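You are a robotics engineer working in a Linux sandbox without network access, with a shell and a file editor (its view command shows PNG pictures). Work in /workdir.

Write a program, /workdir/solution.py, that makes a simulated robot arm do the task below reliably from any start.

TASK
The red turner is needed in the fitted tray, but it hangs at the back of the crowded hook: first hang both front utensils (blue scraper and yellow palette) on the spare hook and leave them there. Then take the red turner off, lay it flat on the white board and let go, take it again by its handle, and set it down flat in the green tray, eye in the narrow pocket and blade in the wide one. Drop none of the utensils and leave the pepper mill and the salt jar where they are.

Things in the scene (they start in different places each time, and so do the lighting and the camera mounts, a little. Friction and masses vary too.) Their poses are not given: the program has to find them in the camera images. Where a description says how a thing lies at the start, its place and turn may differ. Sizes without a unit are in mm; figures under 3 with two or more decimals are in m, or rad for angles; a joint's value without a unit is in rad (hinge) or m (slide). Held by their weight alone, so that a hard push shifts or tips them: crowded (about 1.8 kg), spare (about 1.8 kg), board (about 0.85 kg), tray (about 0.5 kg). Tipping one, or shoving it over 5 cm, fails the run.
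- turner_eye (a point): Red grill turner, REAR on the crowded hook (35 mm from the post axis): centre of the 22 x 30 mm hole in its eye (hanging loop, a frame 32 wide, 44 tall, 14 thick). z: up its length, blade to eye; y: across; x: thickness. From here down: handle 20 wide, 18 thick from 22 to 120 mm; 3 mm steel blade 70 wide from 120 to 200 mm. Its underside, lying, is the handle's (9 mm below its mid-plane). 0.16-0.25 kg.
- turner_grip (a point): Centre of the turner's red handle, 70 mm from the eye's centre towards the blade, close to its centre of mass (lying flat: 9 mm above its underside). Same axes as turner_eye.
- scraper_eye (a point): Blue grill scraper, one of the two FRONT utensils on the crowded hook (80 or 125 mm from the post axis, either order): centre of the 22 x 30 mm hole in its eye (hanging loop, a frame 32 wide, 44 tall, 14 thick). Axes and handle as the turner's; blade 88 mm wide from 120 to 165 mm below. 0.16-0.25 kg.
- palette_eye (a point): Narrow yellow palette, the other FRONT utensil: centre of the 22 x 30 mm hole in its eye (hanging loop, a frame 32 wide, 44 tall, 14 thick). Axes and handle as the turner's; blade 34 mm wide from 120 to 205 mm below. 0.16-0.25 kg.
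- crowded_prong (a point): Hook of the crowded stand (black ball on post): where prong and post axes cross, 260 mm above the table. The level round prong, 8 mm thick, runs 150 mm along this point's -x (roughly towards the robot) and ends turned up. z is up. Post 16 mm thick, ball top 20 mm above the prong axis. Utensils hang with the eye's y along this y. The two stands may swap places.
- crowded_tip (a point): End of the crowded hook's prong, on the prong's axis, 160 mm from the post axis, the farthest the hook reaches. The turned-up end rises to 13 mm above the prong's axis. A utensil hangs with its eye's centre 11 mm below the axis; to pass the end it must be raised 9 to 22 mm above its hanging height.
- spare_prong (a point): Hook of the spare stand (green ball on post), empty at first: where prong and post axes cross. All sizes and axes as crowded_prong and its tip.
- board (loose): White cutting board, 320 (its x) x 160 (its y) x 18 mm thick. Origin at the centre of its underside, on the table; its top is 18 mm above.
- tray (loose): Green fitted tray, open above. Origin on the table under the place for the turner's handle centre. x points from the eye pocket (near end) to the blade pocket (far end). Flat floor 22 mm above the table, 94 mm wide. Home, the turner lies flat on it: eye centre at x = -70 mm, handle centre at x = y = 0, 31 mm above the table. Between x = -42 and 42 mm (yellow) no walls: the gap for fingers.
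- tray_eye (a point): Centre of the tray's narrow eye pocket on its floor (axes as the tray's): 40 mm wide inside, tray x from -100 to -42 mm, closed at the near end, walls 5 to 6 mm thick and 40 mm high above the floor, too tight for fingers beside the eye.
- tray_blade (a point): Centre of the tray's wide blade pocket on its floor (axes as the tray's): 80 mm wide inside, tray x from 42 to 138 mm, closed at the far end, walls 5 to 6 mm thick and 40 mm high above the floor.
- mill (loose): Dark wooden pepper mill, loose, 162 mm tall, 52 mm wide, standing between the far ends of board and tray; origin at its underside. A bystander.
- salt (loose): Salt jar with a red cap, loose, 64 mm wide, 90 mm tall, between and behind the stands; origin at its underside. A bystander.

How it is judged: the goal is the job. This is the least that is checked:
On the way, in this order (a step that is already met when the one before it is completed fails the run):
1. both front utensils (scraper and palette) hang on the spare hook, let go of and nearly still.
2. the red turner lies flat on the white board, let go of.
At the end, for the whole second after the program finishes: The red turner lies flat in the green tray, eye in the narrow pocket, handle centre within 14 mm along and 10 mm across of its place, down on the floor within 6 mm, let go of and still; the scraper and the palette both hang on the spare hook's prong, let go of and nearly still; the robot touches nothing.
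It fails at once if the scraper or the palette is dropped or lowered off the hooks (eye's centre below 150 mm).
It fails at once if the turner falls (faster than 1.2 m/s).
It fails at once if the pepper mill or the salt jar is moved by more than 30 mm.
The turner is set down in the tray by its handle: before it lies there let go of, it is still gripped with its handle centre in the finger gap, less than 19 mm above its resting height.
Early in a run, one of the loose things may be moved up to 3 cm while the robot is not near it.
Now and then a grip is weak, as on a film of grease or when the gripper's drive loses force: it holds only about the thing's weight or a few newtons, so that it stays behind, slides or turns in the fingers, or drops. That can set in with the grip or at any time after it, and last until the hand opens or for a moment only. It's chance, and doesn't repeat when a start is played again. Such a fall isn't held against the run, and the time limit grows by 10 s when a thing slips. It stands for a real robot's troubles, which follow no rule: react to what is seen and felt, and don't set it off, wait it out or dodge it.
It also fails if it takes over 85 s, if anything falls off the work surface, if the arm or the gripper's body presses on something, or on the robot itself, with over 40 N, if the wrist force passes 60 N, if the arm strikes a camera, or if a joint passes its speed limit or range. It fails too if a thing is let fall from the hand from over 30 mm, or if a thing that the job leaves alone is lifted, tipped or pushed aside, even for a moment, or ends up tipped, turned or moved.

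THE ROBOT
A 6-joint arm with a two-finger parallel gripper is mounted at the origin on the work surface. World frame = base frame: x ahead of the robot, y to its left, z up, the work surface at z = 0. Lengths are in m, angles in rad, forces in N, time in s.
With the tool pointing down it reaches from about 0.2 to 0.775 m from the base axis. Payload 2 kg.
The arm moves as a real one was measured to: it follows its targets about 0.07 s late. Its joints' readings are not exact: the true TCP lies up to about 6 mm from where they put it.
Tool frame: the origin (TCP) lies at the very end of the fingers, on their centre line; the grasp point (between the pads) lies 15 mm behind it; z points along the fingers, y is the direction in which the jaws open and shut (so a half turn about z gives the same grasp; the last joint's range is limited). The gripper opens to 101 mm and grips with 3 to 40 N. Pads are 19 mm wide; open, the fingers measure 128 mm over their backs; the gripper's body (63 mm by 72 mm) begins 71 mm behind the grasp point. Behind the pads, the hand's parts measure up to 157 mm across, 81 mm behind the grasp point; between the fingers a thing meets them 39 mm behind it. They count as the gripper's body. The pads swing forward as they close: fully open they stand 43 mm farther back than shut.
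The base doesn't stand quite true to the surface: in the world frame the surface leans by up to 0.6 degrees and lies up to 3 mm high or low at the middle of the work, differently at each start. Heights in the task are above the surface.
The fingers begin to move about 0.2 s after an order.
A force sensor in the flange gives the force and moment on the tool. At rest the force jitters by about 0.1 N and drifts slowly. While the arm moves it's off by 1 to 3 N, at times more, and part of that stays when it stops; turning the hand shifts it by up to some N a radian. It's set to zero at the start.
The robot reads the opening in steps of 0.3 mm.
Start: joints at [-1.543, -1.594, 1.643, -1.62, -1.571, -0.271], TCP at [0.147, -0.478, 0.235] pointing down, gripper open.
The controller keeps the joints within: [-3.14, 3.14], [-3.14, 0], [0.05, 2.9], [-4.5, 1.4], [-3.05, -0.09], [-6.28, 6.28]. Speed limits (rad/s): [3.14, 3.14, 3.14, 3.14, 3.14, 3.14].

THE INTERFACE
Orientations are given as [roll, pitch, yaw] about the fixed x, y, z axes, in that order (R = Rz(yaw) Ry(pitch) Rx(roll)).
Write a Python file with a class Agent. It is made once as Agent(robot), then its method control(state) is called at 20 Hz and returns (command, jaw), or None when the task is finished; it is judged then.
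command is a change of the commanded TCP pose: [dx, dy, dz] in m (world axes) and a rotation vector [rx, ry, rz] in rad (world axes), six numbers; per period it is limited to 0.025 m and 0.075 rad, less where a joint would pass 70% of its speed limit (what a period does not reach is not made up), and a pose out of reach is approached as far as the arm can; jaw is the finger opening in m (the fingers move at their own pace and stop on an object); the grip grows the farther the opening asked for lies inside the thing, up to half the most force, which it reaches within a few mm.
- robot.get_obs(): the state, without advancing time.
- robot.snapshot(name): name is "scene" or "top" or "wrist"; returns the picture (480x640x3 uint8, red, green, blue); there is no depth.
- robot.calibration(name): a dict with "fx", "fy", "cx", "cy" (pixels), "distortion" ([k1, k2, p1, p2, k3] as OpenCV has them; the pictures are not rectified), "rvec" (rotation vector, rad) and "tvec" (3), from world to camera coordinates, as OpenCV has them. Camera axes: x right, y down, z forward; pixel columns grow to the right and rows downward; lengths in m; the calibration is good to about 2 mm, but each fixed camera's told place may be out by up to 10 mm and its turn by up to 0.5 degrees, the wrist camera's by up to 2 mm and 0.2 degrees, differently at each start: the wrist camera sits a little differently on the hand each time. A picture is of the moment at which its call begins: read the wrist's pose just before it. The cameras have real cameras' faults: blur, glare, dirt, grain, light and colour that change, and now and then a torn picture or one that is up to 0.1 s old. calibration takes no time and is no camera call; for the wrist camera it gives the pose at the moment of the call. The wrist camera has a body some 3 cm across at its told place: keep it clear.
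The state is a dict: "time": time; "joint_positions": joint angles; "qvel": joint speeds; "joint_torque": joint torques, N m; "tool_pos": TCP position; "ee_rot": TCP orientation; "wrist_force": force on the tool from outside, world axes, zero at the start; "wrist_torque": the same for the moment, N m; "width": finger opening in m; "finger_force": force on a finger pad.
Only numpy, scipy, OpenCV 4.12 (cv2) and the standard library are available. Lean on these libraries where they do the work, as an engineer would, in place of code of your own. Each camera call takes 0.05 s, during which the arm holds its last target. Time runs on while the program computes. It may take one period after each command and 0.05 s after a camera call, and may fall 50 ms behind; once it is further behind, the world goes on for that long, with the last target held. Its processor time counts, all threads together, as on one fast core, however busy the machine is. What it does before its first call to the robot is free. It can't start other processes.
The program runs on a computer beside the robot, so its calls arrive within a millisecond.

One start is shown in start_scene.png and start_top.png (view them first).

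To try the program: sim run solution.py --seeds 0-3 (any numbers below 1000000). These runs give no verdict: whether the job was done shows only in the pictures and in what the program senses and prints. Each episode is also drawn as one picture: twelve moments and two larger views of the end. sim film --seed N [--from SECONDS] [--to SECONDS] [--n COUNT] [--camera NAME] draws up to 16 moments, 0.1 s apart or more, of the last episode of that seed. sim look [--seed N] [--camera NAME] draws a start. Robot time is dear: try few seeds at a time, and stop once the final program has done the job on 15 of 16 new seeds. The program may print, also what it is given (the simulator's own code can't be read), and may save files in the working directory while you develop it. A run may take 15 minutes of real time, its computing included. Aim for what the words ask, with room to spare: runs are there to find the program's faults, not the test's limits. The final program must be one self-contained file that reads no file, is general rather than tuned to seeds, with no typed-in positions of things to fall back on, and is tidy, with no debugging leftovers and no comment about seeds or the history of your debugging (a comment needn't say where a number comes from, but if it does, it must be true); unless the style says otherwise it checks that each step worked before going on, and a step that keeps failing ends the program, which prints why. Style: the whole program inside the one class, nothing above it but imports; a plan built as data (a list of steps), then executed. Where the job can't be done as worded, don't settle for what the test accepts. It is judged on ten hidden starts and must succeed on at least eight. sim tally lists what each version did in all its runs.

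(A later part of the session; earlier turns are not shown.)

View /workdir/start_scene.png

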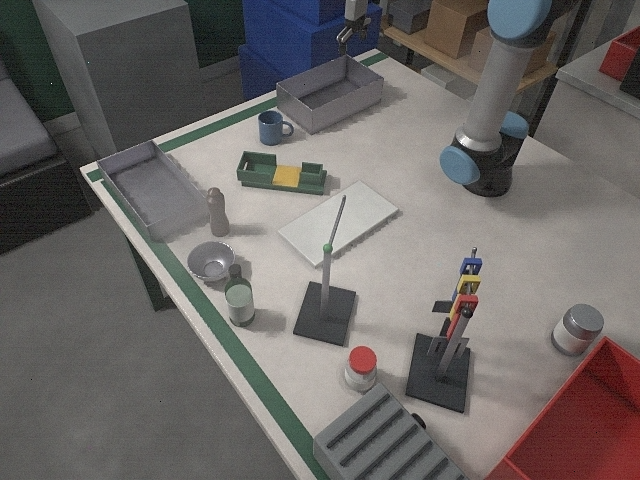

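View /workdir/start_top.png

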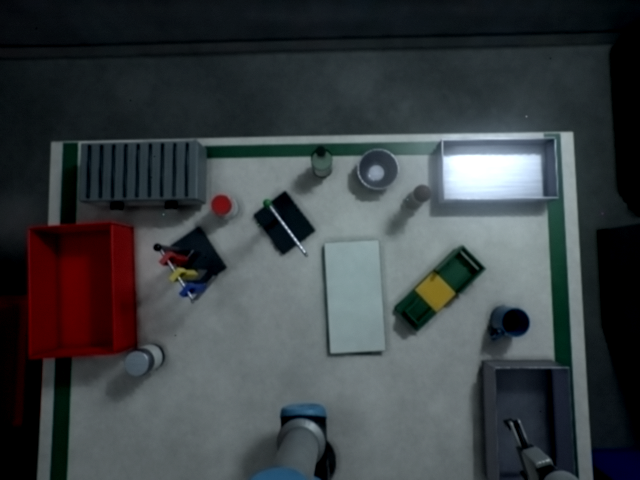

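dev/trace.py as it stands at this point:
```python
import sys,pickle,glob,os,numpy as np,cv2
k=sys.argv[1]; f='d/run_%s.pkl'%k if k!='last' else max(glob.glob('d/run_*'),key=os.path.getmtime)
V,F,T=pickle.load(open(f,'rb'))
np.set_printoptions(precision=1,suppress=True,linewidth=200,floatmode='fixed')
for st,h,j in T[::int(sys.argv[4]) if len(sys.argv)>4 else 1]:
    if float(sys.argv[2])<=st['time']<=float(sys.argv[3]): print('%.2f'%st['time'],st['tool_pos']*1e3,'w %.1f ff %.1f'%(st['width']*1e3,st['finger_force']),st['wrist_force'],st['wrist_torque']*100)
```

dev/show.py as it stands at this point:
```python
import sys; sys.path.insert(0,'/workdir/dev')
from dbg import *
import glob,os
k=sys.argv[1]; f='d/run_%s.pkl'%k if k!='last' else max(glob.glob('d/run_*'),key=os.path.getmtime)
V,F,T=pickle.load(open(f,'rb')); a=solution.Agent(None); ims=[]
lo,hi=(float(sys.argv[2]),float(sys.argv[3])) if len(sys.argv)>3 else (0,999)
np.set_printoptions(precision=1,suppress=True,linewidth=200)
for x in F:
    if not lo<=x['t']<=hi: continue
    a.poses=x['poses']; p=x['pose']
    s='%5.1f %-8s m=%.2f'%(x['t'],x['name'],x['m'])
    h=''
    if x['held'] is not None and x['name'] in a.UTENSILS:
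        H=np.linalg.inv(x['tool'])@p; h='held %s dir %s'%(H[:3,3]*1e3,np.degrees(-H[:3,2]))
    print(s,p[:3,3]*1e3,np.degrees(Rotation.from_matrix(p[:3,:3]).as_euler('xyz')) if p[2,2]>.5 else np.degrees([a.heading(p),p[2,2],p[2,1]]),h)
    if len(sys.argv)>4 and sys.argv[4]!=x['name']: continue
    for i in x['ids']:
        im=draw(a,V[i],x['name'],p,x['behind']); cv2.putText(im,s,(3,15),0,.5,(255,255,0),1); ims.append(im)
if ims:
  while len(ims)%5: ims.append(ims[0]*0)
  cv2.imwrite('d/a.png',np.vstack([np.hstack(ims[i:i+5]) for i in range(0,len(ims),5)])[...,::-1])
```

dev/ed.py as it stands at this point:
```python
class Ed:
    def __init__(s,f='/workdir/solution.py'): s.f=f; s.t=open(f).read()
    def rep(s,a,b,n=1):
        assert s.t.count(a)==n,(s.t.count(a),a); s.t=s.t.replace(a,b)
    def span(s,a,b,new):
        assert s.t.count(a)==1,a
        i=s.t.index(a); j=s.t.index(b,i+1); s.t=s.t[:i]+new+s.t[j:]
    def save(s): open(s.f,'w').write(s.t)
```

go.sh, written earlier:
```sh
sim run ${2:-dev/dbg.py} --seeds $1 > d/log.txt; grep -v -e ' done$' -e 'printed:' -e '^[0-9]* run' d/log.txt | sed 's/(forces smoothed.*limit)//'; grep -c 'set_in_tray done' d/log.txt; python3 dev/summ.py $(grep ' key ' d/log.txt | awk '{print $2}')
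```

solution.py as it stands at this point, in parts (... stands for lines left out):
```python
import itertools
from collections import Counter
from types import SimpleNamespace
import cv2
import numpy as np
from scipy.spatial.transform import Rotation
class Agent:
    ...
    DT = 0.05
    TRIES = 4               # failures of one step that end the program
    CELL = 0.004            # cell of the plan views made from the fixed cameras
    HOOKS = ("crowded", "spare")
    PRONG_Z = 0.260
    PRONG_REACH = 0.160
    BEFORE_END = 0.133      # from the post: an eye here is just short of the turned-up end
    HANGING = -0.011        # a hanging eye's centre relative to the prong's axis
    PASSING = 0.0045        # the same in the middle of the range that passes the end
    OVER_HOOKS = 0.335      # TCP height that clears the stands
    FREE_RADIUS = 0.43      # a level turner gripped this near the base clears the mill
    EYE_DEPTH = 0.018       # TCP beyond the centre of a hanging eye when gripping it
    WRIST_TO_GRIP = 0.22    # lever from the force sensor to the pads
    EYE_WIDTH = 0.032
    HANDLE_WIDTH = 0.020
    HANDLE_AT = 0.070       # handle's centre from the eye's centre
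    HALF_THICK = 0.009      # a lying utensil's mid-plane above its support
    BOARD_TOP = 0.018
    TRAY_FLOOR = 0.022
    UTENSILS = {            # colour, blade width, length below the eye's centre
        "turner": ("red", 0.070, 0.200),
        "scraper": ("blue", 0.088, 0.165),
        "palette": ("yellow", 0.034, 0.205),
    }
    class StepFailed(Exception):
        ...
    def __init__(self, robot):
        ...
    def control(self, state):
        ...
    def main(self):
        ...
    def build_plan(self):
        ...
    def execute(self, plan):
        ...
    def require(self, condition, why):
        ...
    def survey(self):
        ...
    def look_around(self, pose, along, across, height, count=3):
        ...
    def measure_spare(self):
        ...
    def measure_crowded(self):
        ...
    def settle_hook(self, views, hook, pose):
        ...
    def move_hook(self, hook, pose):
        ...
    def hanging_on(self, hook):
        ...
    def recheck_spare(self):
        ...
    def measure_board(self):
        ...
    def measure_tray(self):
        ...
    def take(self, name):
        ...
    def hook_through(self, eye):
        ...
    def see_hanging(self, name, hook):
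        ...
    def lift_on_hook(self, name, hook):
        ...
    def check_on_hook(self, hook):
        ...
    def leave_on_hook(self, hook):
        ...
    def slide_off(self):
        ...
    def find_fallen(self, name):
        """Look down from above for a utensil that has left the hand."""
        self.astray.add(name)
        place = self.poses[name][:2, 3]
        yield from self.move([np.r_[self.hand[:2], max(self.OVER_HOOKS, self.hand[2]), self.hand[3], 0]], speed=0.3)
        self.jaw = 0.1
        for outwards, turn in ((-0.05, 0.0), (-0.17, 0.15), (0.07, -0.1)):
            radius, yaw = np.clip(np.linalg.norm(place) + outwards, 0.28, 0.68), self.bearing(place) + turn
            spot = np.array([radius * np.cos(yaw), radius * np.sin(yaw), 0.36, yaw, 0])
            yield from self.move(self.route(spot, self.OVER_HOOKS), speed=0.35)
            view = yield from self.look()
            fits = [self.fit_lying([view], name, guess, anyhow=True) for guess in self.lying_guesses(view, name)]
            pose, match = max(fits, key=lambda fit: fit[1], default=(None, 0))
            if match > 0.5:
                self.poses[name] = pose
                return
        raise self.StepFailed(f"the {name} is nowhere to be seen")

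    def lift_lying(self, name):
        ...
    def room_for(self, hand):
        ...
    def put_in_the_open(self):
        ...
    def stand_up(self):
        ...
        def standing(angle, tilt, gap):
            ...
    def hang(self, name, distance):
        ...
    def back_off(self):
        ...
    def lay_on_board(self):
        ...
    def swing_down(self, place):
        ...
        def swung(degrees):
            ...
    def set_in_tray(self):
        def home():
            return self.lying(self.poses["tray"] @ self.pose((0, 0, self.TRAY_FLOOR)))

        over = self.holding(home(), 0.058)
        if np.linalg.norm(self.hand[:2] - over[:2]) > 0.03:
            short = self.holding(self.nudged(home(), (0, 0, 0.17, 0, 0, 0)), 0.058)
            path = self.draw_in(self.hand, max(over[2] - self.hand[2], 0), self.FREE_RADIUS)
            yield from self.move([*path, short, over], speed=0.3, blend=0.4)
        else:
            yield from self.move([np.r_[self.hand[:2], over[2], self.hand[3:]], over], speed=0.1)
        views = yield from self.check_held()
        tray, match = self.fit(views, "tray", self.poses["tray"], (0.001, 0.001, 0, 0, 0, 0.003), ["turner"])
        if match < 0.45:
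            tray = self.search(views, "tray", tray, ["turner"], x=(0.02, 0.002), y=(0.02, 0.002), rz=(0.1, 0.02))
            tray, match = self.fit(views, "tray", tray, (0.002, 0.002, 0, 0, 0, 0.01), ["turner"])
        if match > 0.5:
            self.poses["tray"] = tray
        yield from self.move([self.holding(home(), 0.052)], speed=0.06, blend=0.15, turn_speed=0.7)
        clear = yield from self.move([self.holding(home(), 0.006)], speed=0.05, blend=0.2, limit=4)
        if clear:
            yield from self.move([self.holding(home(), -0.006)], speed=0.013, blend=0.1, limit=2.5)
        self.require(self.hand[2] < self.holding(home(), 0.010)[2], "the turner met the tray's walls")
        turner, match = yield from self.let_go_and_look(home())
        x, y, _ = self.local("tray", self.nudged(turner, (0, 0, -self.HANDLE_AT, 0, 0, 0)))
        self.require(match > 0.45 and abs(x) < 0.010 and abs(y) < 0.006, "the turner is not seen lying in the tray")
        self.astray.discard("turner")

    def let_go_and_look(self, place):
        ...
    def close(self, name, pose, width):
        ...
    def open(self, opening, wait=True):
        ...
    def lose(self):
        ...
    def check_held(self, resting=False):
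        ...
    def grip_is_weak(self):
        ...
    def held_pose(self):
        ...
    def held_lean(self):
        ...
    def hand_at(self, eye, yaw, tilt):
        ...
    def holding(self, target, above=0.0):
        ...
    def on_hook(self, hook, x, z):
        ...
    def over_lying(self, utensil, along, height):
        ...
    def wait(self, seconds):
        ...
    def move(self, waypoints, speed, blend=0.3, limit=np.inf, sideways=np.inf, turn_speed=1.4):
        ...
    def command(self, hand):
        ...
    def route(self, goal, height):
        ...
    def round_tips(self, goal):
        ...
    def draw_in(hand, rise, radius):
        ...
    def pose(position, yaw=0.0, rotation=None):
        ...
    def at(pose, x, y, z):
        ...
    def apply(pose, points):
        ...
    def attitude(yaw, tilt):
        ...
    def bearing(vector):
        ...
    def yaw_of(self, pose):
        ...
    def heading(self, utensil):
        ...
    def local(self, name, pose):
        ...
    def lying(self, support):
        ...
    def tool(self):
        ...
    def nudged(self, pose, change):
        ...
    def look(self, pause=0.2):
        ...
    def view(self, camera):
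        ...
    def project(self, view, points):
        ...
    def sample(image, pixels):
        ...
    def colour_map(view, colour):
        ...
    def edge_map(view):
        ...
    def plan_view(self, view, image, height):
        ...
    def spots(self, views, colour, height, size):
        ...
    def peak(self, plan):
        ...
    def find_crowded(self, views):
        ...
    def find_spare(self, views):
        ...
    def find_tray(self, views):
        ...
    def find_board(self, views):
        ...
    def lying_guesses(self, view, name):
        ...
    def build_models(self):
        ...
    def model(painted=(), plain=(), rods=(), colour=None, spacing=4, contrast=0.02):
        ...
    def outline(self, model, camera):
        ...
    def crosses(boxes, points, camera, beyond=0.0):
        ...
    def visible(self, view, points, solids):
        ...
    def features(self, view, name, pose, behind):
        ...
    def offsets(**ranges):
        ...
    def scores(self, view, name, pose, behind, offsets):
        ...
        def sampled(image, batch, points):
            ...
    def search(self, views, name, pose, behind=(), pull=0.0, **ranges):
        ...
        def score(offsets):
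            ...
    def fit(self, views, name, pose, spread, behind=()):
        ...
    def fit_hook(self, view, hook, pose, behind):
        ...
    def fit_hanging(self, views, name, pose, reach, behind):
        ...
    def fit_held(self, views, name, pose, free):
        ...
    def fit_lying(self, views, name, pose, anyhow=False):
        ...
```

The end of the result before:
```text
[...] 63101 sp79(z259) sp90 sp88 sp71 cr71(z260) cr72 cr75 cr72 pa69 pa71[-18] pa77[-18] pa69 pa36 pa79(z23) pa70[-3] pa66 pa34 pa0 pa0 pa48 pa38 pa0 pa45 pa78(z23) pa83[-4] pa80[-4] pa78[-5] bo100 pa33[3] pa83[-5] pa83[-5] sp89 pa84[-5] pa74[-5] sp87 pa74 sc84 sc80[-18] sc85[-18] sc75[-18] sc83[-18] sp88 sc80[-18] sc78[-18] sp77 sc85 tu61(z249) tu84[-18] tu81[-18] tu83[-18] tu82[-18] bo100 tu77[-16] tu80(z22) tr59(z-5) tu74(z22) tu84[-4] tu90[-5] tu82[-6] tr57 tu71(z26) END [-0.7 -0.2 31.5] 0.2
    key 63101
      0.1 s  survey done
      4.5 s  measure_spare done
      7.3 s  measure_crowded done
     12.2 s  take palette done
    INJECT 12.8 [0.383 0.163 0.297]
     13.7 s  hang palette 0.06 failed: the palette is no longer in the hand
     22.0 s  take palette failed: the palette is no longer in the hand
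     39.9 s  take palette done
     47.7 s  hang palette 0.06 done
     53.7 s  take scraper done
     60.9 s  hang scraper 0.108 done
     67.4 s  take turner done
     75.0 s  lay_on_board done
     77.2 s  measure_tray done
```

```bash
cd /workdir; python3 dev/trace.py 63101 20.5 22.1 2;  python3 dev/show.py 63101 15 31 | cut -c1-130 | head -20; sim tally | tail -8
```

View /workdir/pics/film_40_7.png

```text
20.54 [445.0 -87.0  19.4] w 45.9 ff 0.0 [ 0.0 -1.3  0.8] [-5.3  0.3 -1.6]
20.64 [445.0 -87.1  19.3] w 45.9 ff 0.0 [ 0.2 -1.4  1.2] [-7.4 -0.2  0.5]
20.74 [445.1 -87.1  19.3] w 40.8 ff 0.0 [ 0.1 -1.7  1.0] [-7.1  0.2 -0.3]
20.84 [445.1 -87.1  19.3] w 28.4 ff 0.0 [ 0.3 -1.7  1.0] [-5.5 -0.5  0.4]
20.94 [445.2 -87.2  19.5] w 19.1 ff 18.0 [-0.1 -1.1  4.2] [18.6 13.9  0.7]
21.04 [445.2 -87.1  19.5] w 19.1 ff 17.9 [-0.1 -1.4  3.8] [ 2.2  7.7 -1.0]
21.29 [445.0 -87.0  19.8] w 19.5 ff 8.1 [ 0.5 -1.7 -0.4] [-10.0 -11.7  -1.3]
21.39 [445.0 -87.0  23.2] w 19.5 ff 7.1 [ 1.1 -1.5 -0.9] [ -8.4 -13.7  -1.5]
21.49 [445.0 -87.0  29.0] w 19.5 ff 7.2 [-0.8 -1.3 -0.6] [-0.1 14.6  0.2]
21.59 [445.1 -87.1  33.4] w 8.9 ff 0.0 [ 0.4 -1.5 -0.5] [-6.0 -1.1  0.2]
21.69 [445.2 -87.1  34.4] w 8.0 ff 0.0 [ 0.3 -1.0 -0.7] [-3.3  0.2 -0.5]
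21.79 [445.1 -87.1  34.3] w 8.0 ff 0.0 [ 0.5 -1.3 -0.7] [-3.6  1.3  1.1]
21.89 [445.1 -87.1  34.3] w 19.5 ff 0.0 [ 0.4 -1.2 -0.6] [-2.6  1.4 -0.1]
21.99 [445.1 -87.1  34.3] w 32.2 ff 0.0 [ 0.4 -1.1 -0.7] [-2.2  1.5 -0.2]
22.09 [445.0 -87.0  34.4] w 44.7 ff 0.0 [ 0.3 -1.0 -0.9] [-1.6  1.7  1.3]
 17.8 palette  m=0.80 [ 433.3 -156.1   22.7] [80.3 -0.9  0.1] 
 21.0 palette  m=0.70 [ 433.4 -156.2   22.7] [80.5 -1.1  0. ] held [70.1  0.1 -3.2] dir [-57.3   0.1  -1.1]
 25.0 palette  m=0.67 [ 433.2 -154.    47.1] [78.2  6.7  1.8] 
 25.0 palette  m=0.34 [456.2 -61.5  32.3] [-105.1   -9.8   -0.4] 
 25.0 palette  m=0.00 [ 603.9 -650.8   58.5] [178.7  -2.    0.9] 
 25.0 palette  m=0.00 [ 486.4 -635.7   64.5] [-0.4 -4.3 -0.9] 
 25.0 palette  m=0.48 [ 741.9 -323.7   28.7] [156.9 -24.7  -0.5] 
 25.0 palette  m=0.39 [ 665.  -286.2    0.7] [-23.3   4.8  -0.1] 
 25.0 palette  m=0.00 [ 876.8 -344.1  -26.4] [ 53.6 -26.5   0.4] 
 25.0 palette  m=0.46 [ 843.1 -279.9  -10.1] [-125.7   -8.8   -0.4] 
 28.2 palette  m=0.79 [ 439.4 -156.    22.8] [80.4 -0.2  0.6] 
version 3, dev/explore.py: 2 runs, on seeds 6-7; peak wrist force 2 N, highest fall 0 mm, largest shift of a thing to be left alone 0 mm
version 4, dev/dbg.py: 1 runs, on seeds 7; peak wrist force 5 N, highest fall 13 mm, largest shift of a thing to be left alone 0 mm
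version 5, dev/dbg.py: 2 runs, on seeds 0-1; peak wrist force 4 N, highest fall 0 mm, largest shift of a thing to be left alone 0 mm
version 6, dev/dbg.py: 8 runs, on seeds 0-5; peak wrist force 30 N, highest fall 110 mm, largest shift of a thing to be left alone 0 mm
version 7, dev/dbg.py: 4 runs, on seeds 2,4,6,8; peak wrist force 17 N, highest fall 4 mm, largest shift of a thing to be left alone 0 mm
version 8, dev/drop.py: 6 runs, on seeds 7-11; peak wrist force 55 N, highest fall 192 mm, largest shift of a thing to be left alone 0 mm
version 9, dev/drop.py: 3 runs, on seeds 5-7; peak wrist force 20 N, highest fall 132 mm, largest shift of a thing to be left alone 0 mm
The program as it stands hasn't run.
```

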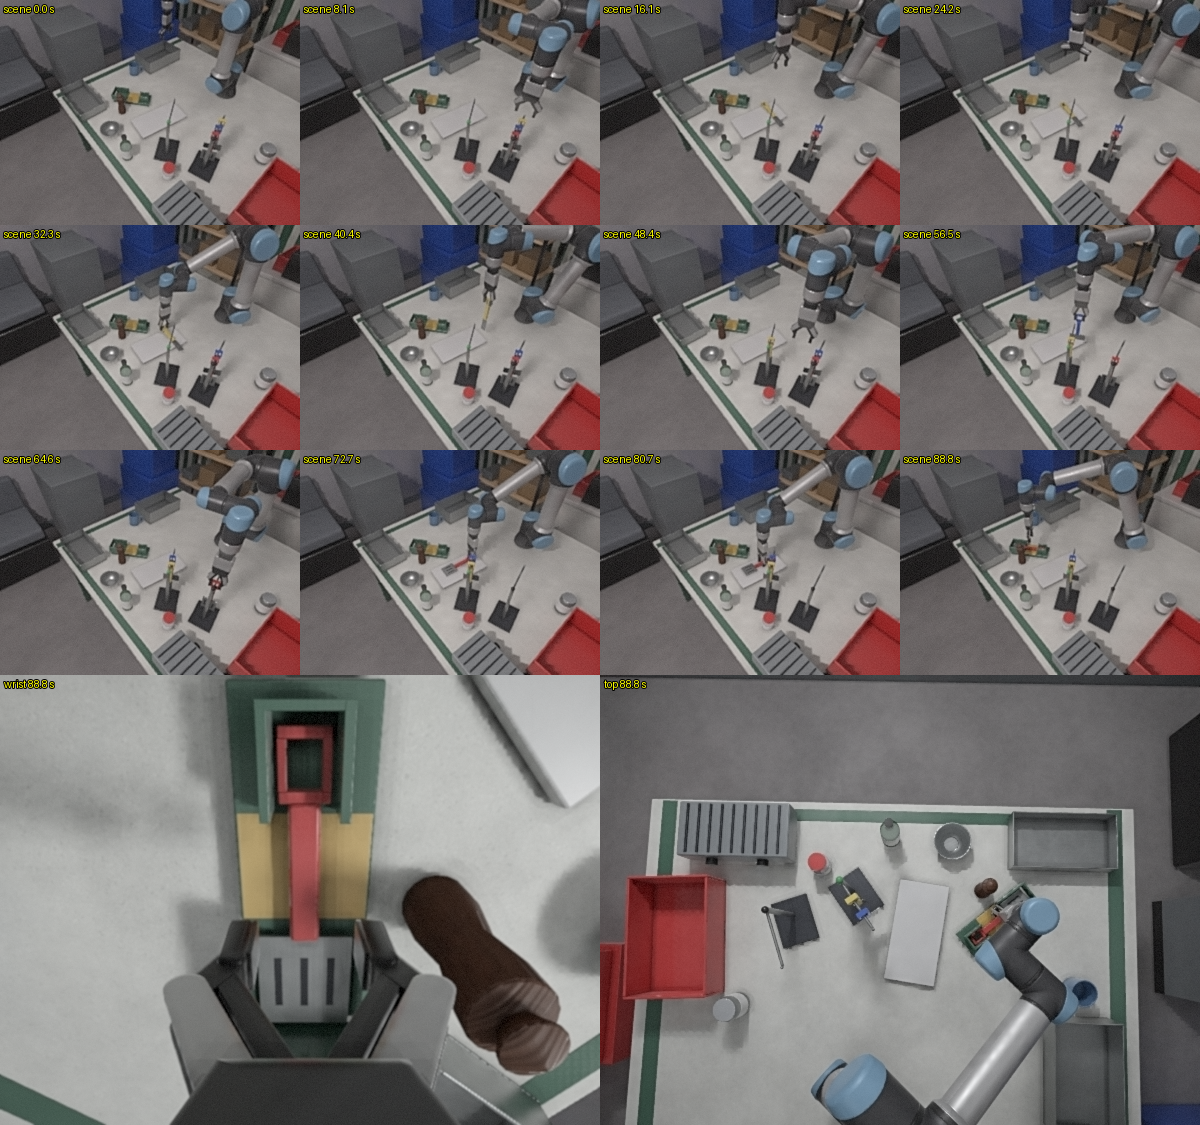

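```bash
cd /workdir; python3 - <<'E'
import sys; sys.path.insert(0,'dev')
from ed import Ed
e=Ed()
e.rep('''            if match > 0.5:
                self.poses[name] = pose
                return''','''            if match > 0.55:
                self.poses[name] = pose
                return''')
e.rep('''"the turner is not seen lying in the tray")
''','''"the turner is not seen lying in the tray")
        print(f"the turner lies {1000 * x:.1f} mm along and {1000 * y:.1f} mm across from its place")
''')
e.save()
E
bash dev/go.sh 7 dev/drop.py; sed -n 1,620p solution.py
```

```text
seed 7: ran (85.3 s, 1.15 s of it while the program computed)
  peaks : {'wrist_N': 28.72, 'joint_speed': 0.58}
    key 63101
    INJECT 12.8 [0.383 0.163 0.297]
     13.7 s  hang palette 0.06 failed: the palette is no longer in the hand
    the turner lies -0.9 mm along and -0.2 mm across from its place
seed 7 drawn, picture: /workdir/pics/film_41_7.png
1
63101 sp80(z259) sp87 sp87 sp72 cr71(z260) cr74 cr74 cr72 pa68 pa73[-18] pa76[-18] pa71 pa37 pa80(z23) pa69[-3] pa79[-4] pa83 pa85[-4] pa82[-4] pa77[-4] bo100 pa40[-10] pa77[-1] pa87[-0] sp92 pa81[-1] pa68[-1] sp86 pa76 sc79 sc81[-18] sc79[-18] sc77[-18] sc83[-18] sp89 sc79[-18] sc76[-18] sp85 sc82 tu64(z249) tu82[-18] tu80[-18] tu81[-18] tu83[-18] bo100 tu78[-16] tu81(z22) tr58(z-5) tu76(z22) tu83[-4] tu89[-5] tu85[-5] tr55 tu70(z26) END [-0.9 -0.2 31. ] 0.1
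import itertools
from collections import Counter
from types import SimpleNamespace

import cv2
import numpy as np
from scipy.spatial.transform import Rotation


class Agent:
    """Clears the crowded hook, then moves the red turner via the board into its tray.

    The fixed cameras give rough places; the wrist camera gives exact ones, by fitting
    solid models to its pictures. Poses are 4 x 4 matrices; a utensil's has its origin in
    the eye. A hand pose is (x, y, z, yaw, tilt): yaw points away from the camera's side
    of the hand, and tilt swings the fingers from straight down towards that direction.
    Whatever takes time is a generator that yields one command per control period.
    """

    DT = 0.05
    TRIES = 4               # failures of one step that end the program
    CELL = 0.004            # cell of the plan views made from the fixed cameras
    HOOKS = ("crowded", "spare")
    PRONG_Z = 0.260
    PRONG_REACH = 0.160
    BEFORE_END = 0.133      # from the post: an eye here is just short of the turned-up end
    HANGING = -0.011        # a hanging eye's centre relative to the prong's axis
    PASSING = 0.0045        # the same in the middle of the range that passes the end
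    OVER_HOOKS = 0.335      # TCP height that clears the stands
    FREE_RADIUS = 0.43      # a level turner gripped this near the base clears the mill
    EYE_DEPTH = 0.018       # TCP beyond the centre of a hanging eye when gripping it
    WRIST_TO_GRIP = 0.22    # lever from the force sensor to the pads
    EYE_WIDTH = 0.032
    HANDLE_WIDTH = 0.020
    HANDLE_AT = 0.070       # handle's centre from the eye's centre
    HALF_THICK = 0.009      # a lying utensil's mid-plane above its support
    BOARD_TOP = 0.018
    TRAY_FLOOR = 0.022
    UTENSILS = {            # colour, blade width, length below the eye's centre
        "turner": ("red", 0.070, 0.200),
        "scraper": ("blue", 0.088, 0.165),
        "palette": ("yellow", 0.034, 0.205),
    }

    class StepFailed(Exception):
        pass

    def __init__(self, robot):
        cv2.setNumThreads(1)
        self.robot = robot
        self.models = self.build_models()
        self.grid = np.stack(np.meshgrid(np.arange(0.1, 0.85, self.CELL),
                                         np.arange(-0.7, 0.7, self.CELL), indexing="ij"), -1)
        self.poses = {}         # latest world pose of each thing
        self.order = []         # the two front utensils, outermost first
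        self.astray = set()     # utensils that are no longer where they were last seen
        self.held = None        # the utensil in the hand: name, pose in the tool frame, width
        self.failures = 0       # of the current step
        self.state = None
        self.hand = None        # commanded hand pose
        self.jaw = 0.1
        self.program = self.main()

    def control(self, state):
        self.state = state
        if self.hand is None:
            self.hand = np.r_[state["tool_pos"], state["ee_rot"][2] + np.pi, 0.0]
        command = next(self.program, None)
        return None if command is None else (command, self.jaw)

    # ------------------------------------------------------------------ the plan

    def main(self):
        if (yield from self.execute([(self.survey, (), False)])):
            yield from self.execute(self.build_plan())

    def build_plan(self):
        """Steps as (action, arguments, whether it needs the grip made by the step before)."""
        first, second = self.order
        return [
            (self.measure_spare, (), False),
            (self.measure_crowded, (), False),
            (self.take, (first,), False),
            (self.hang, (first, 0.060), True),
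            (self.take, (second,), False),
            (self.hang, (second, 0.108), True),
            (self.take, ("turner",), False),
            (self.lay_on_board, (), True),
            (self.measure_tray, (), False),
            (self.take, ("turner",), False),
            (self.set_in_tray, (), True),
        ]

    def execute(self, plan):
        """Run a plan. A failed step is repeated, after taking the utensil again if need be."""
        failures = Counter()
        index = 0
        while index < len(plan):
            action, arguments, needs_grip = plan[index]
            label = " ".join([action.__name__, *map(str, arguments)])
            self.failures = failures[index]
            try:
                yield from action(*arguments)
            except self.StepFailed as why:
                print(f"{self.state['time']:5.1f} s  {label} failed: {why}")
                failures[index] += 1
                if failures[index] == self.TRIES:
                    print(f"giving up after {self.TRIES} tries: {why}")
                    return False
                if needs_grip and self.held is None:
                    index -= 1
            else:
                print(f"{self.state['time']:5.1f} s  {label} done")
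                index += 1
        return True

    def require(self, condition, why):
        if not condition:
            raise self.StepFailed(why)

    # ------------------------------------------------------------------ measuring steps

    def survey(self):
        """Find everything roughly with the two fixed cameras."""
        yield from self.wait(self.DT)
        views = [self.view("top"), self.view("scene")]
        self.find_crowded(views)
        self.find_spare(views)
        self.find_tray(views)
        self.find_board(views)

    def look_around(self, pose, along, across, height, count=3):
        """Wrist views of a thing from its nearer side, its other side and the middle."""
        height += 0.01 * self.failures
        spots = [np.r_[self.at(pose, along, side, 0)[:2], height, self.yaw_of(pose), 0] for side in (-across, across)]
        spots.sort(key=lambda spot: np.linalg.norm(spot[:2] - self.hand[:2]))
        self.jaw = 0.1
        views = []
        for spot in [*spots, np.mean(spots, axis=0)][:count]:
            yield from self.move(self.route(spot, height), speed=0.48)
            views.append((yield from self.look()))
        return views

    def measure_spare(self):
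        views = yield from self.look_around(self.poses["spare"], -0.055, 0.06, self.OVER_HOOKS)
        pose = self.search(views[2:], "spare", self.poses["spare"], x=(0.048, 0.004), y=(0.048, 0.002), rz=(0.3, 0.015))
        self.settle_hook(views, "spare", pose)

    def measure_crowded(self):
        """The red eye, next to the post, leads to the hook."""
        views = yield from self.look_around(self.poses["crowded"], -0.055, 0.06, self.OVER_HOOKS)
        names = self.hanging_on("crowded")
        hook = self.poses["crowded"].copy()
        hook[2, 3] = self.poses["spare"][2, 3]
        self.move_hook("crowded", hook)
        turner = self.search(views[2:], "turner", self.poses["turner"], names[1:],
                             x=(0.048, 0.002), y=(0.048, 0.002), rz=(0.3, 0.15))
        self.move_hook("crowded", self.pose((turner - self.poses["turner"])[:3, 3]) @ hook)
        hook = self.search(views, "crowded", self.poses["crowded"], names, x=(0.012, 0.004), y=(0.014, 0.002),
                           z=(0.003, 0.003), rz=(0.3, 0.015))
        self.settle_hook(views, "crowded", hook)

    def settle_hook(self, views, hook, pose):
        """Fit a hook to all views, which agree only if it stood still while they were taken."""
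        self.move_hook(hook, pose)
        behind = self.hanging_on(hook)
        pose = self.search(views, hook, pose, behind, x=(0.008, 0.002), y=(0.004, 0.001), z=(0.009, 0.0015),
                           rz=(0.03, 0.01))
        pose, _ = self.fit(views, hook, pose, (0.005, 0.005, 0.005, 0, 0.002, 0.05), behind)
        for view in views:
            alone, match = self.fit_hook(view, hook, pose, behind)
            self.require(match > 0.45, f"the {hook} hook is not recognised")
            x, y, _ = self.at(np.linalg.inv(pose) @ alone, -self.PRONG_REACH, 0, 0)
            self.require(abs(x + self.PRONG_REACH) < 0.004 and abs(y) < 0.0012, f"the views of the {hook} hook differ")
        self.move_hook(hook, pose)

    def move_hook(self, hook, pose):
        """Note a hook's new pose, and take along what hangs on it."""
        for name in self.hanging_on(hook):
            self.poses[name] = pose @ np.linalg.inv(self.poses[hook]) @ self.poses[name]
        self.poses[hook] = pose

    def hanging_on(self, hook):
        """The utensils on a hook, from the post outwards."""
        names = [name for name in self.UTENSILS
                 if self.hook_through(self.poses[name]) == hook and not (self.held and self.held.name == name)]
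        return sorted(names, key=lambda name: -self.local(hook, self.poses[name])[0])

    def recheck_spare(self):
        """Look at the spare hook past the held utensil, as the stand may have been moved."""
        gap = self.local("spare", self.poses["crowded"] @ self.pose((-0.13, 0, 0)))[1]
        spare, names = self.poses["spare"], self.hanging_on("spare")
        side = np.sign(gap) * min(0.12, abs(gap) / 2 + 0.01)
        front, beside = (np.r_[self.at(spare, x, side, 0)[:2], self.OVER_HOOKS, self.yaw_of(spare), self.hand[4]]
                         for x in (-0.21, -0.125 + 0.01 * self.failures))
        yield from self.move([*self.draw_in(self.hand, 0, np.hypot(*front[:2])), front, beside], speed=0.3, blend=0.4)
        views = yield from self.check_held()
        pose = self.search(views, "spare", spare, names, x=(0.036, 0.004), y=(0.036, 0.002), rz=(0.27, 0.01))
        pose, match = self.fit_hook(views[0], "spare", pose, names)
        self.require(match > 0.5, "the spare hook is not recognised")
        self.move_hook("spare", pose)

    def measure_board(self):
        """Carry the held utensil over the board's near half and measure the board from there."""
        board = self.poses["board"]
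        along = -0.12 - 0.02 * self.failures
        over = np.r_[self.at(board, along, 0, 0)[:2], self.PRONG_Z + 0.01, self.yaw_of(board), 0]
        yield from self.move(self.round_tips(over), speed=0.3, blend=0.5)
        views = yield from self.check_held()
        board = self.search(views, "board", board, x=(0.054, 0.003), y=(0.054, 0.003), rz=(0.2, 0.025))
        board = self.search(views, "board", board, x=(0.008, 0.002), y=(0.008, 0.002), rz=(0.03, 0.01))
        board, match = self.fit(views, "board", board, (0.01, 0.01, 0, 0, 0, 0.05))
        self.require(match > 0.35, "the board is not recognised")
        board[2, 3] = np.mean([self.poses[hook][2, 3] for hook in self.HOOKS]) - self.PRONG_Z
        self.poses["board"] = board

    def measure_tray(self):
        views = yield from self.look_around(self.poses["tray"], 0, 0.05, 0.21, count=2)
        tray = self.search(views, "tray", self.poses["tray"], x=(0.052, 0.004), y=(0.052, 0.004), rz=(0.3, 0.03))
        tray = self.search(views, "tray", tray, x=(0.006, 0.002), y=(0.004, 0.001), z=(0.010, 0.002), rz=(0.03, 0.01))
        tray, match = self.fit(views, "tray", tray, (0.005, 0.005, 0.005, 0.001, 0.001, 0.05))
        self.require(match > 0.4, "the tray is not recognised")
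        self.poses["tray"] = tray

    # ------------------------------------------------------------------ taking a utensil

    def take(self, name):
        """Get a utensil into the hand from wherever it is, on a hook or lying."""
        if self.held is None:
            expected = self.poses[name]
            hook = self.hook_through(expected)
            undisturbed = hook == "crowded" and name not in self.astray
            seen = hook and (yield from self.see_hanging(name, hook))
            x, y, _ = (np.linalg.inv(expected) @ self.poses[name])[:3, 3]
            if undisturbed and (not seen or abs(x) > 0.008 or abs(y) > 0.003):
                print(f"the {name} is not where it hung: measuring the crowded hook again")
                self.poses[name] = expected
                yield from self.measure_crowded()
                seen = yield from self.see_hanging(name, hook)
                self.require(seen, f"the {name} is not seen on the crowded hook")
            if seen:
                yield from self.lift_on_hook(name, hook)
            else:
                if hook or name in self.astray:
                    yield from self.find_fallen(name)
                yield from self.lift_lying(name)
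        if self.hook_through(self.held_pose()) == "crowded":
            yield from self.slide_off()
        if name != "turner" and self.held.width == self.HANDLE_WIDTH:
            yield from self.put_in_the_open()
        if name != "turner" and abs(self.held_lean()) > 0.35:
            yield from self.stand_up()

    def hook_through(self, eye):
        """The hook whose prong passes through an eye, if any."""
        for hook in self.HOOKS:
            x, y, z = self.local(hook, eye)
            if -self.PRONG_REACH - 0.008 < x < 0 and abs(y) < 0.02 and abs(z) < 0.04:
                return hook
        return None

    def see_hanging(self, name, hook):
        """Look at a utensil from just above its hook; returns whether it hangs there."""
        x = max(self.local(hook, self.poses[name])[0], -0.14)
        expected = self.poses[hook] @ self.pose((x, 0, self.HANGING))
        above = np.r_[self.at(expected, 0, 0, 0.05), self.yaw_of(expected), 0]
        yield from self.open(0.058, wait=False)
        yield from self.move(self.route(above, above[2] + 0.015), speed=0.4)
        views = [(yield from self.look())]
        pose, match = self.fit_hanging(views, name, expected, 0.06 if name in self.astray else 0.016, [hook])
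        if match > 0.45:
            self.poses[name] = pose
            self.astray.discard(name)
        return match > 0.45

    def lift_on_hook(self, name, hook):
        """Grip a hanging eye from above, square to its twist, and raise it off the prong."""
        x, y, _ = self.local(hook, self.poses[name])
        eye = self.pose(self.at(self.poses[hook], x, y, self.HANGING), self.yaw_of(self.poses[name]))
        grip = np.r_[self.at(eye, 0, 0, -self.EYE_DEPTH), self.yaw_of(eye), 0]
        clear = yield from self.move([grip + (0, 0, 0.05, 0, 0), grip], speed=0.12, limit=5)
< truncated lines 291-355 >
....over_lying(pose, along, 0.08)
        aside = max((hover + np.r_[side * pose[:2, 1], 0.02, 0, 0] for side in (-0.03, 0.03)), key=self.room_for)
        views = []
        for spot in [aside, hover] if fallen else [hover]:
            yield from self.move(self.route(spot, self.hand[2]), speed=0.4)
            views.append((yield from self.look()))
        pose, match = self.fit_lying(views, name, pose, anyhow=fallen)
        self.astray.add(name)
        self.require(match > 0.45, f"the {name} is not where it was expected")
        self.poses[name] = pose
        clear = yield from self.move([self.over_lying(pose, along, 0.035 if fallen else 0.015)], speed=0.1, limit=6)
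        if clear:
            clear = yield from self.move([self.over_lying(pose, along, -0.0045)], speed=0.025 if fallen else 0.05,
                                         blend=0.1, limit=4)
        if not clear:
            yield from self.move([self.hand + (0, 0, 0.03, 0, 0)], speed=0.1)
            raise self.StepFailed(f"the fingers met something beside the {name}")
        self.astray.discard(name)
        yield from self.close(name, pose, width)
        before = self.held.pose
        yield from self.move([self.hand + (0, 0, 0.015, 0, 0)], speed=0.06, blend=0.2)
        yield from self.check_held()
        slip = self.at(self.held.pose, 0, 0, along)[2] - self.at(before, 0, 0, along)[2]
        if slip > 0.004 or self.grip_is_weak():
            yield from self.move([self.hand - (0, 0, 0.014, 0, 0)], speed=0.04, blend=0.15, limit=5)
            yield from self.open(width + 0.026)
            self.poses[name] = pose
            raise self.StepFailed(f"the {name} is slipping in the fingers")

    def room_for(self, hand):
        """Clearance, seen from above, of an upright hand and its camera from the hooks and what hangs there."""
        camera = hand[:2] - 0.096 * np.array([np.cos(hand[3]), np.sin(hand[3])])
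        obstacles = []
        for hook in self.HOOKS:
            obstacles += [(self.at(self.poses[hook], x, 0, 0), 0.008) for x in np.linspace(-self.PRONG_REACH, 0, 9)]
            obstacles += [(self.poses[name][:3, 3], self.UTENSILS[name][1] / 2) for name in self.hanging_on(hook)]
        return min(np.linalg.norm(place[:2] - part) - radius - size
                   for place, radius in obstacles for part, size in ((hand[:2], 0.052), (camera, 0.03)))

    def put_in_the_open(self):
        """Carry a level utensil towards the base and put it down, to take it again by the eye."""
        name = self.held.name
        yield from self.move(self.draw_in(self.hand, 0.01, 0.33), speed=0.2)
        yield from self.move([np.r_[self.hand[:2], -0.004, self.hand[3:]]], speed=0.025, blend=0.1, limit=3)
        yield from self.open(self.EYE_WIDTH + 0.026)
        yield from self.move([self.hand + (0, 0, 0.06, 0, 0)], speed=0.25)
        yield from self.lift_lying(name)

    def stand_up(self):
        """Turn a utensil that sticks out from the fingers to hang straight down.

        Its blade is stood against the board's near edge and the eye is swung up over it.
        """
        name = self.held.name
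        self.require(self.held.width == self.EYE_WIDTH, f"the {name} is not held by its eye")
        length = self.UTENSILS[name][2]
        yield from self.move(self.draw_in(self.hand, 0.06, 0.34), speed=0.2, blend=0.4)
        yield from self.measure_board()
        board, lean = self.poses["board"], self.held_lean()
        yaw = self.yaw_of(board)
        start = min(0.5, lean)

        def standing(angle, tilt, gap):
            eye = self.at(board, -0.162 - gap - length * np.sin(angle), 0, 0.008 + length * np.cos(angle))
            return self.hand_at(eye, yaw, tilt)

        ready = standing(start, start - lean, 0.015)
        yield from self.move([ready + (0, 0, 0.05, 0, 0), ready], speed=0.2, limit=8)
        self.jaw = self.state["width"] - 0.001
        yield from self.move([standing(start * left, (start - lean) * left, 0) for left in np.linspace(1, 0, 7)],
                             speed=0.1, turn_speed=0.7, limit=10)
        self.jaw = self.held.width - 0.012
        self.held.pose = self.nudged(self.held.pose, (0, 0, 0, 0, lean, 0))
        yield from self.move([standing(0, 0, 0.01), standing(0, 0, 0.01) + (0, 0, 0.05, 0, 0)], speed=0.15)
        yield from self.check_held()
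        self.require(abs(self.held_lean()) < 0.35, f"the {name} does not hang straight from the fingers")

    # ------------------------------------------------------------------ placing steps

    def hang(self, name, distance):
        """Thread the held eye onto the spare hook and leave it `distance` from the post."""
        outside = -self.PRONG_REACH - 0.018
        if self.hook_through(self.held_pose()) != "spare":
            yield from self.recheck_spare()
            path = [self.on_hook("spare", x, self.PASSING) for x in (outside - 0.025, outside)]
            back = self.hand - np.r_[0.08 * self.poses["spare"][:3, 0], 0, 0]
            yield from self.move([back, *path], speed=0.25, blend=0.4)
            yield from self.check_held()
            yield from self.move([self.on_hook("spare", outside, self.PASSING)], speed=0.1, blend=0.1)
            clear = yield from self.move([self.on_hook("spare", -self.BEFORE_END + 0.008, self.PASSING)],
                                         speed=0.05, blend=0.2, limit=4, sideways=1.2)
            if not clear:
                yield from self.back_off()
                raise self.StepFailed(f"the {name} met the spare hook's end")
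        yield from self.move([self.on_hook("spare", -distance, self.PASSING)], speed=0.1, limit=5, sideways=2)
        views = yield from self.check_on_hook("spare")
        _, match = self.fit_hook(views[0], "spare", self.poses["spare"], [name])
        if match < 0.4:
            yield from self.back_off()
            raise self.StepFailed(f"the spare prong is not seen through the {name}'s eye")
        yield from self.leave_on_hook("spare")
        seen = yield from self.see_hanging(name, "spare")
        self.require(seen, f"the {name} is not seen on the spare hook")
        self.require(self.local("spare", self.poses[name])[0] > -distance - 0.02,
                     f"the {name} hangs too near the prong's end")

    def back_off(self):
        """Draw the held eye back off the spare prong."""
        yield from self.move([self.on_hook("spare", -self.PRONG_REACH - 0.04, self.PASSING)], speed=0.06, sideways=2)

    def lay_on_board(self):
        by_eye = self.held.width == self.EYE_WIDTH
        if not by_eye:
            yield from self.move(self.draw_in(self.hand, 0.06, 0.36), speed=0.2, blend=0.4)
        yield from self.measure_board()
        board = self.poses["board"]
        stands = np.mean([self.local("board", self.poses[hook])[1] for hook in self.HOOKS])
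        place = self.lying(board @ self.pose((-0.035, -0.015 * np.sign(stands), self.BOARD_TOP)))
        if by_eye:
            yield from self.swing_down(place)
        else:
            yield from self.move([self.holding(place, 0.015)], speed=0.25)
            yield from self.move([self.holding(place, -0.014)], speed=0.02, blend=0.1, limit=3)
        turner, match = yield from self.let_go_and_look(place)
        x, y, _ = self.local("board", self.nudged(turner, (0, 0, -0.089, 0, 0, 0)))
        self.require(match > 0.45 and abs(x) < 0.05 and abs(y) < 0.045, "the turner is not seen lying on the board")
        self.poses["turner"] = turner
        self.astray.discard("turner")

    def swing_down(self, place):
        """Swing the turner's eye down about its blade's end, so that it turns in the fingers."""
        length = self.UTENSILS["turner"][2]
        yaw = self.heading(place)
        foot = self.pose(self.at(place, -self.HALF_THICK, 0, -length), yaw)
        finger_room = max(-self.held.pose[2, 3], 0.011)

        def swung(degrees):
            angle = np.radians(degrees)
            tilt = np.interp(degrees, (0, 45, 90), (0, np.radians(45) - self.held_lean(), 0))
            margin = np.interp(degrees, (30, 50, 90), (0.014, 0.008, finger_room))
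            eye = self.at(foot, -length * np.sin(angle), 0, margin + length * np.cos(angle))
            return self.hand_at(eye, yaw, tilt)

        yield from self.move([swung(35) + (0, 0, 0.035, 0, 0)], speed=0.2)
        yield from self.check_held()
        path = [swung(degrees) for degrees in range(40, 91, 5)]
        clear = yield from self.move(path, speed=0.13, limit=14)
        if clear:
            yield from self.move([self.hand - (0, 0, 0.014, 0, 0)], speed=0.009, blend=0.05, limit=3.5)
        elif self.hand[2] > path[-1][2] + 0.012:
            yield from self.move([self.hand + (0, 0, 0.03, 0, 0), path[0] + (0, 0, 0.08, 0, 0)], speed=0.12)
            raise self.StepFailed("the turner jammed on the board")

    def set_in_tray(self):
        def home():
            return self.lying(self.poses["tray"] @ self.pose((0, 0, self.TRAY_FLOOR)))

        over = self.holding(home(), 0.058)
        if np.linalg.norm(self.hand[:2] - over[:2]) > 0.03:
            short = self.holding(self.nudged(home(), (0, 0, 0.17, 0, 0, 0)), 0.058)
            path = self.draw_in(self.hand, max(over[2] - self.hand[2], 0), self.FREE_RADIUS)
            yield from self.move([*path, short, over], speed=0.3, blend=0.4)
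        else:
            yield from self.move([np.r_[self.hand[:2], over[2], self.hand[3:]], over], speed=0.1)
        views = yield from self.check_held()
        tray, match = self.fit(views, "tray", self.poses["tray"], (0.001, 0.001, 0, 0, 0, 0.003), ["turner"])
        if match < 0.45:
            tray = self.search(views, "tray", tray, ["turner"], x=(0.02, 0.002), y=(0.02, 0.002), rz=(0.1, 0.02))
            tray, match = self.fit(views, "tray", tray, (0.002, 0.002, 0, 0, 0, 0.01), ["turner"])
        if match > 0.5:
            self.poses["tray"] = tray
        yield from self.move([self.holding(home(), 0.052)], speed=0.06, blend=0.15, turn_speed=0.7)
        clear = yield from self.move([self.holding(home(), 0.006)], speed=0.05, blend=0.2, limit=4)
        if clear:
            yield from self.move([self.holding(home(), -0.006)], speed=0.013, blend=0.1, limit=2.5)
        self.require(self.hand[2] < self.holding(home(), 0.010)[2], "the turner met the tray's walls")
        turner, match = yield from self.let_go_and_look(home())
        x, y, _ = self.local("tray", self.nudged(turner, (0, 0, -self.HANDLE_AT, 0, 0, 0)))
        self.require(match > 0.45 and abs(x) < 0.010 and abs(y) < 0.006, "the turner is not seen lying in the tray")
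        print(f"the turner lies {1000 * x:.1f} mm along and {1000 * y:.1f} mm across from its place")
        self.astray.discard("turner")

    def let_go_and_look(self, place):
        """Release the turner, rise, and fit it lying flat near `place`."""
        yield from self.open(self.held.width + 0.026)
        self.astray.add("turner")
        self.poses["turner"] = place
        yield from self.move([self.hand + (0, 0, 0.04, 0, 0), self.over_lying(place, -self.HANDLE_AT, 0.08)], speed=0.25)
        return self.fit_lying([(yield from self.look())], "turner", place)

    # ------------------------------------------------------------------ the grip

    def close(self, name, pose, width):
        """Close on a part of the given width of a utensil that is at `pose`."""
        self.jaw = width - 0.012
        yield from self.wait(0.3)
        for _ in range(15):
            before = self.state["width"]
            yield from self.wait(self.DT)
            if abs(self.state["width"] - before) < 2e-4 and before < width + 0.004:
                break
        if abs(self.state["width"] - width) > 0.004:
            yield from self.open(width + 0.026)
            raise self.StepFailed(f"the fingers did not close on the {name}")
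        self.held = SimpleNamespace(name=name, pose=np.linalg.inv(self.tool()) @ pose, width=width)
        try:
            yield from self.check_held(resting=True)
        except self.StepFailed:
            yield from self.open(width + 0.026)
            raise

    def open(self, opening, wait=True):
        if self.held:
            self.poses[self.held.name] = self.held_pose()
            self.held = None
        self.jaw = opening
        for _ in range(20):
            if self.state["width"] > opening - (0.008 if wait else 0.015):
                break
            yield from self.wait(self.DT)

    def lose(self):
        """Note that the utensil has left the fingers, open them and fail the step."""
        name = self.held.name
        self.astray.add(name)
        yield from self.open(self.held.width + 0.026)
        raise self.StepFailed(f"the {name} is no longer in the hand")

    def check_held(self, resting=False):
        """Measure how the utensil sits between the fingers; returns the views taken.

        While it is still `resting` on its support its height is known; later it can only sink.
        """
        views = [(yield from self.look(0.05 if resting else 0.2))]
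        name, tool = self.held.name, self.tool()
        hanging = self.held_pose()[2, 2] > 0.7
        pose, match = self.fit_held(views, name, self.held_pose(), "z" if hanging != resting else "x")
        if match < 0.62 and not resting:
            other, better = self.fit_held(views, name, self.held_pose(), "xz")
            if better > match + 0.08:
                pose, match = other, better
        if self.state["width"] < self.held.width - 0.006:
            yield from self.lose()
        self.require(match > 0.35, f"the {name} is not recognised in the hand")
        self.held.pose = np.linalg.inv(tool) @ pose
        self.poses[name] = pose
        return views

    def grip_is_weak(self):
        return self.state["finger_force"] < 9

    def held_pose(self):
        return self.tool() @ self.held.pose

    def held_lean(self):
        """Angle from the fingers' direction to the held utensil's, positive away from the camera."""
        return np.arctan2(self.held.pose[0, 2], -self.held.pose[2, 2])

    def hand_at(self, eye, yaw, tilt):
        """The hand pose of this attitude that puts the held eye's centre at a point."""
        return np.r_[eye - self.attitude(yaw, tilt).apply(self.held.pose[:3, 3]), yaw, tilt]

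    def holding(self, target, above=0.0):
        """The hand pose that puts the held utensil at, or straight above, a pose."""
        tool = target[:3, :3] @ self.held.pose[:3, :3].T
        yaw = np.arctan2(-tool[0, 1], tool[1, 1])
        tilt = np.arctan2(tool[:2, 2] @ (np.cos(yaw), np.sin(yaw)), -tool[2, 2])
        return self.hand_at(target[:3, 3] + (0, 0, above), yaw, tilt)

    def on_hook(self, hook, x, z):
        return self.holding(self.poses[hook] @ self.pose((x, 0, z)))

    def over_lying(self, utensil, along, height):
        """Hand pose above a point along a lying utensil, camera on the eye's side."""
        point = self.at(utensil, 0, 0, along)
```

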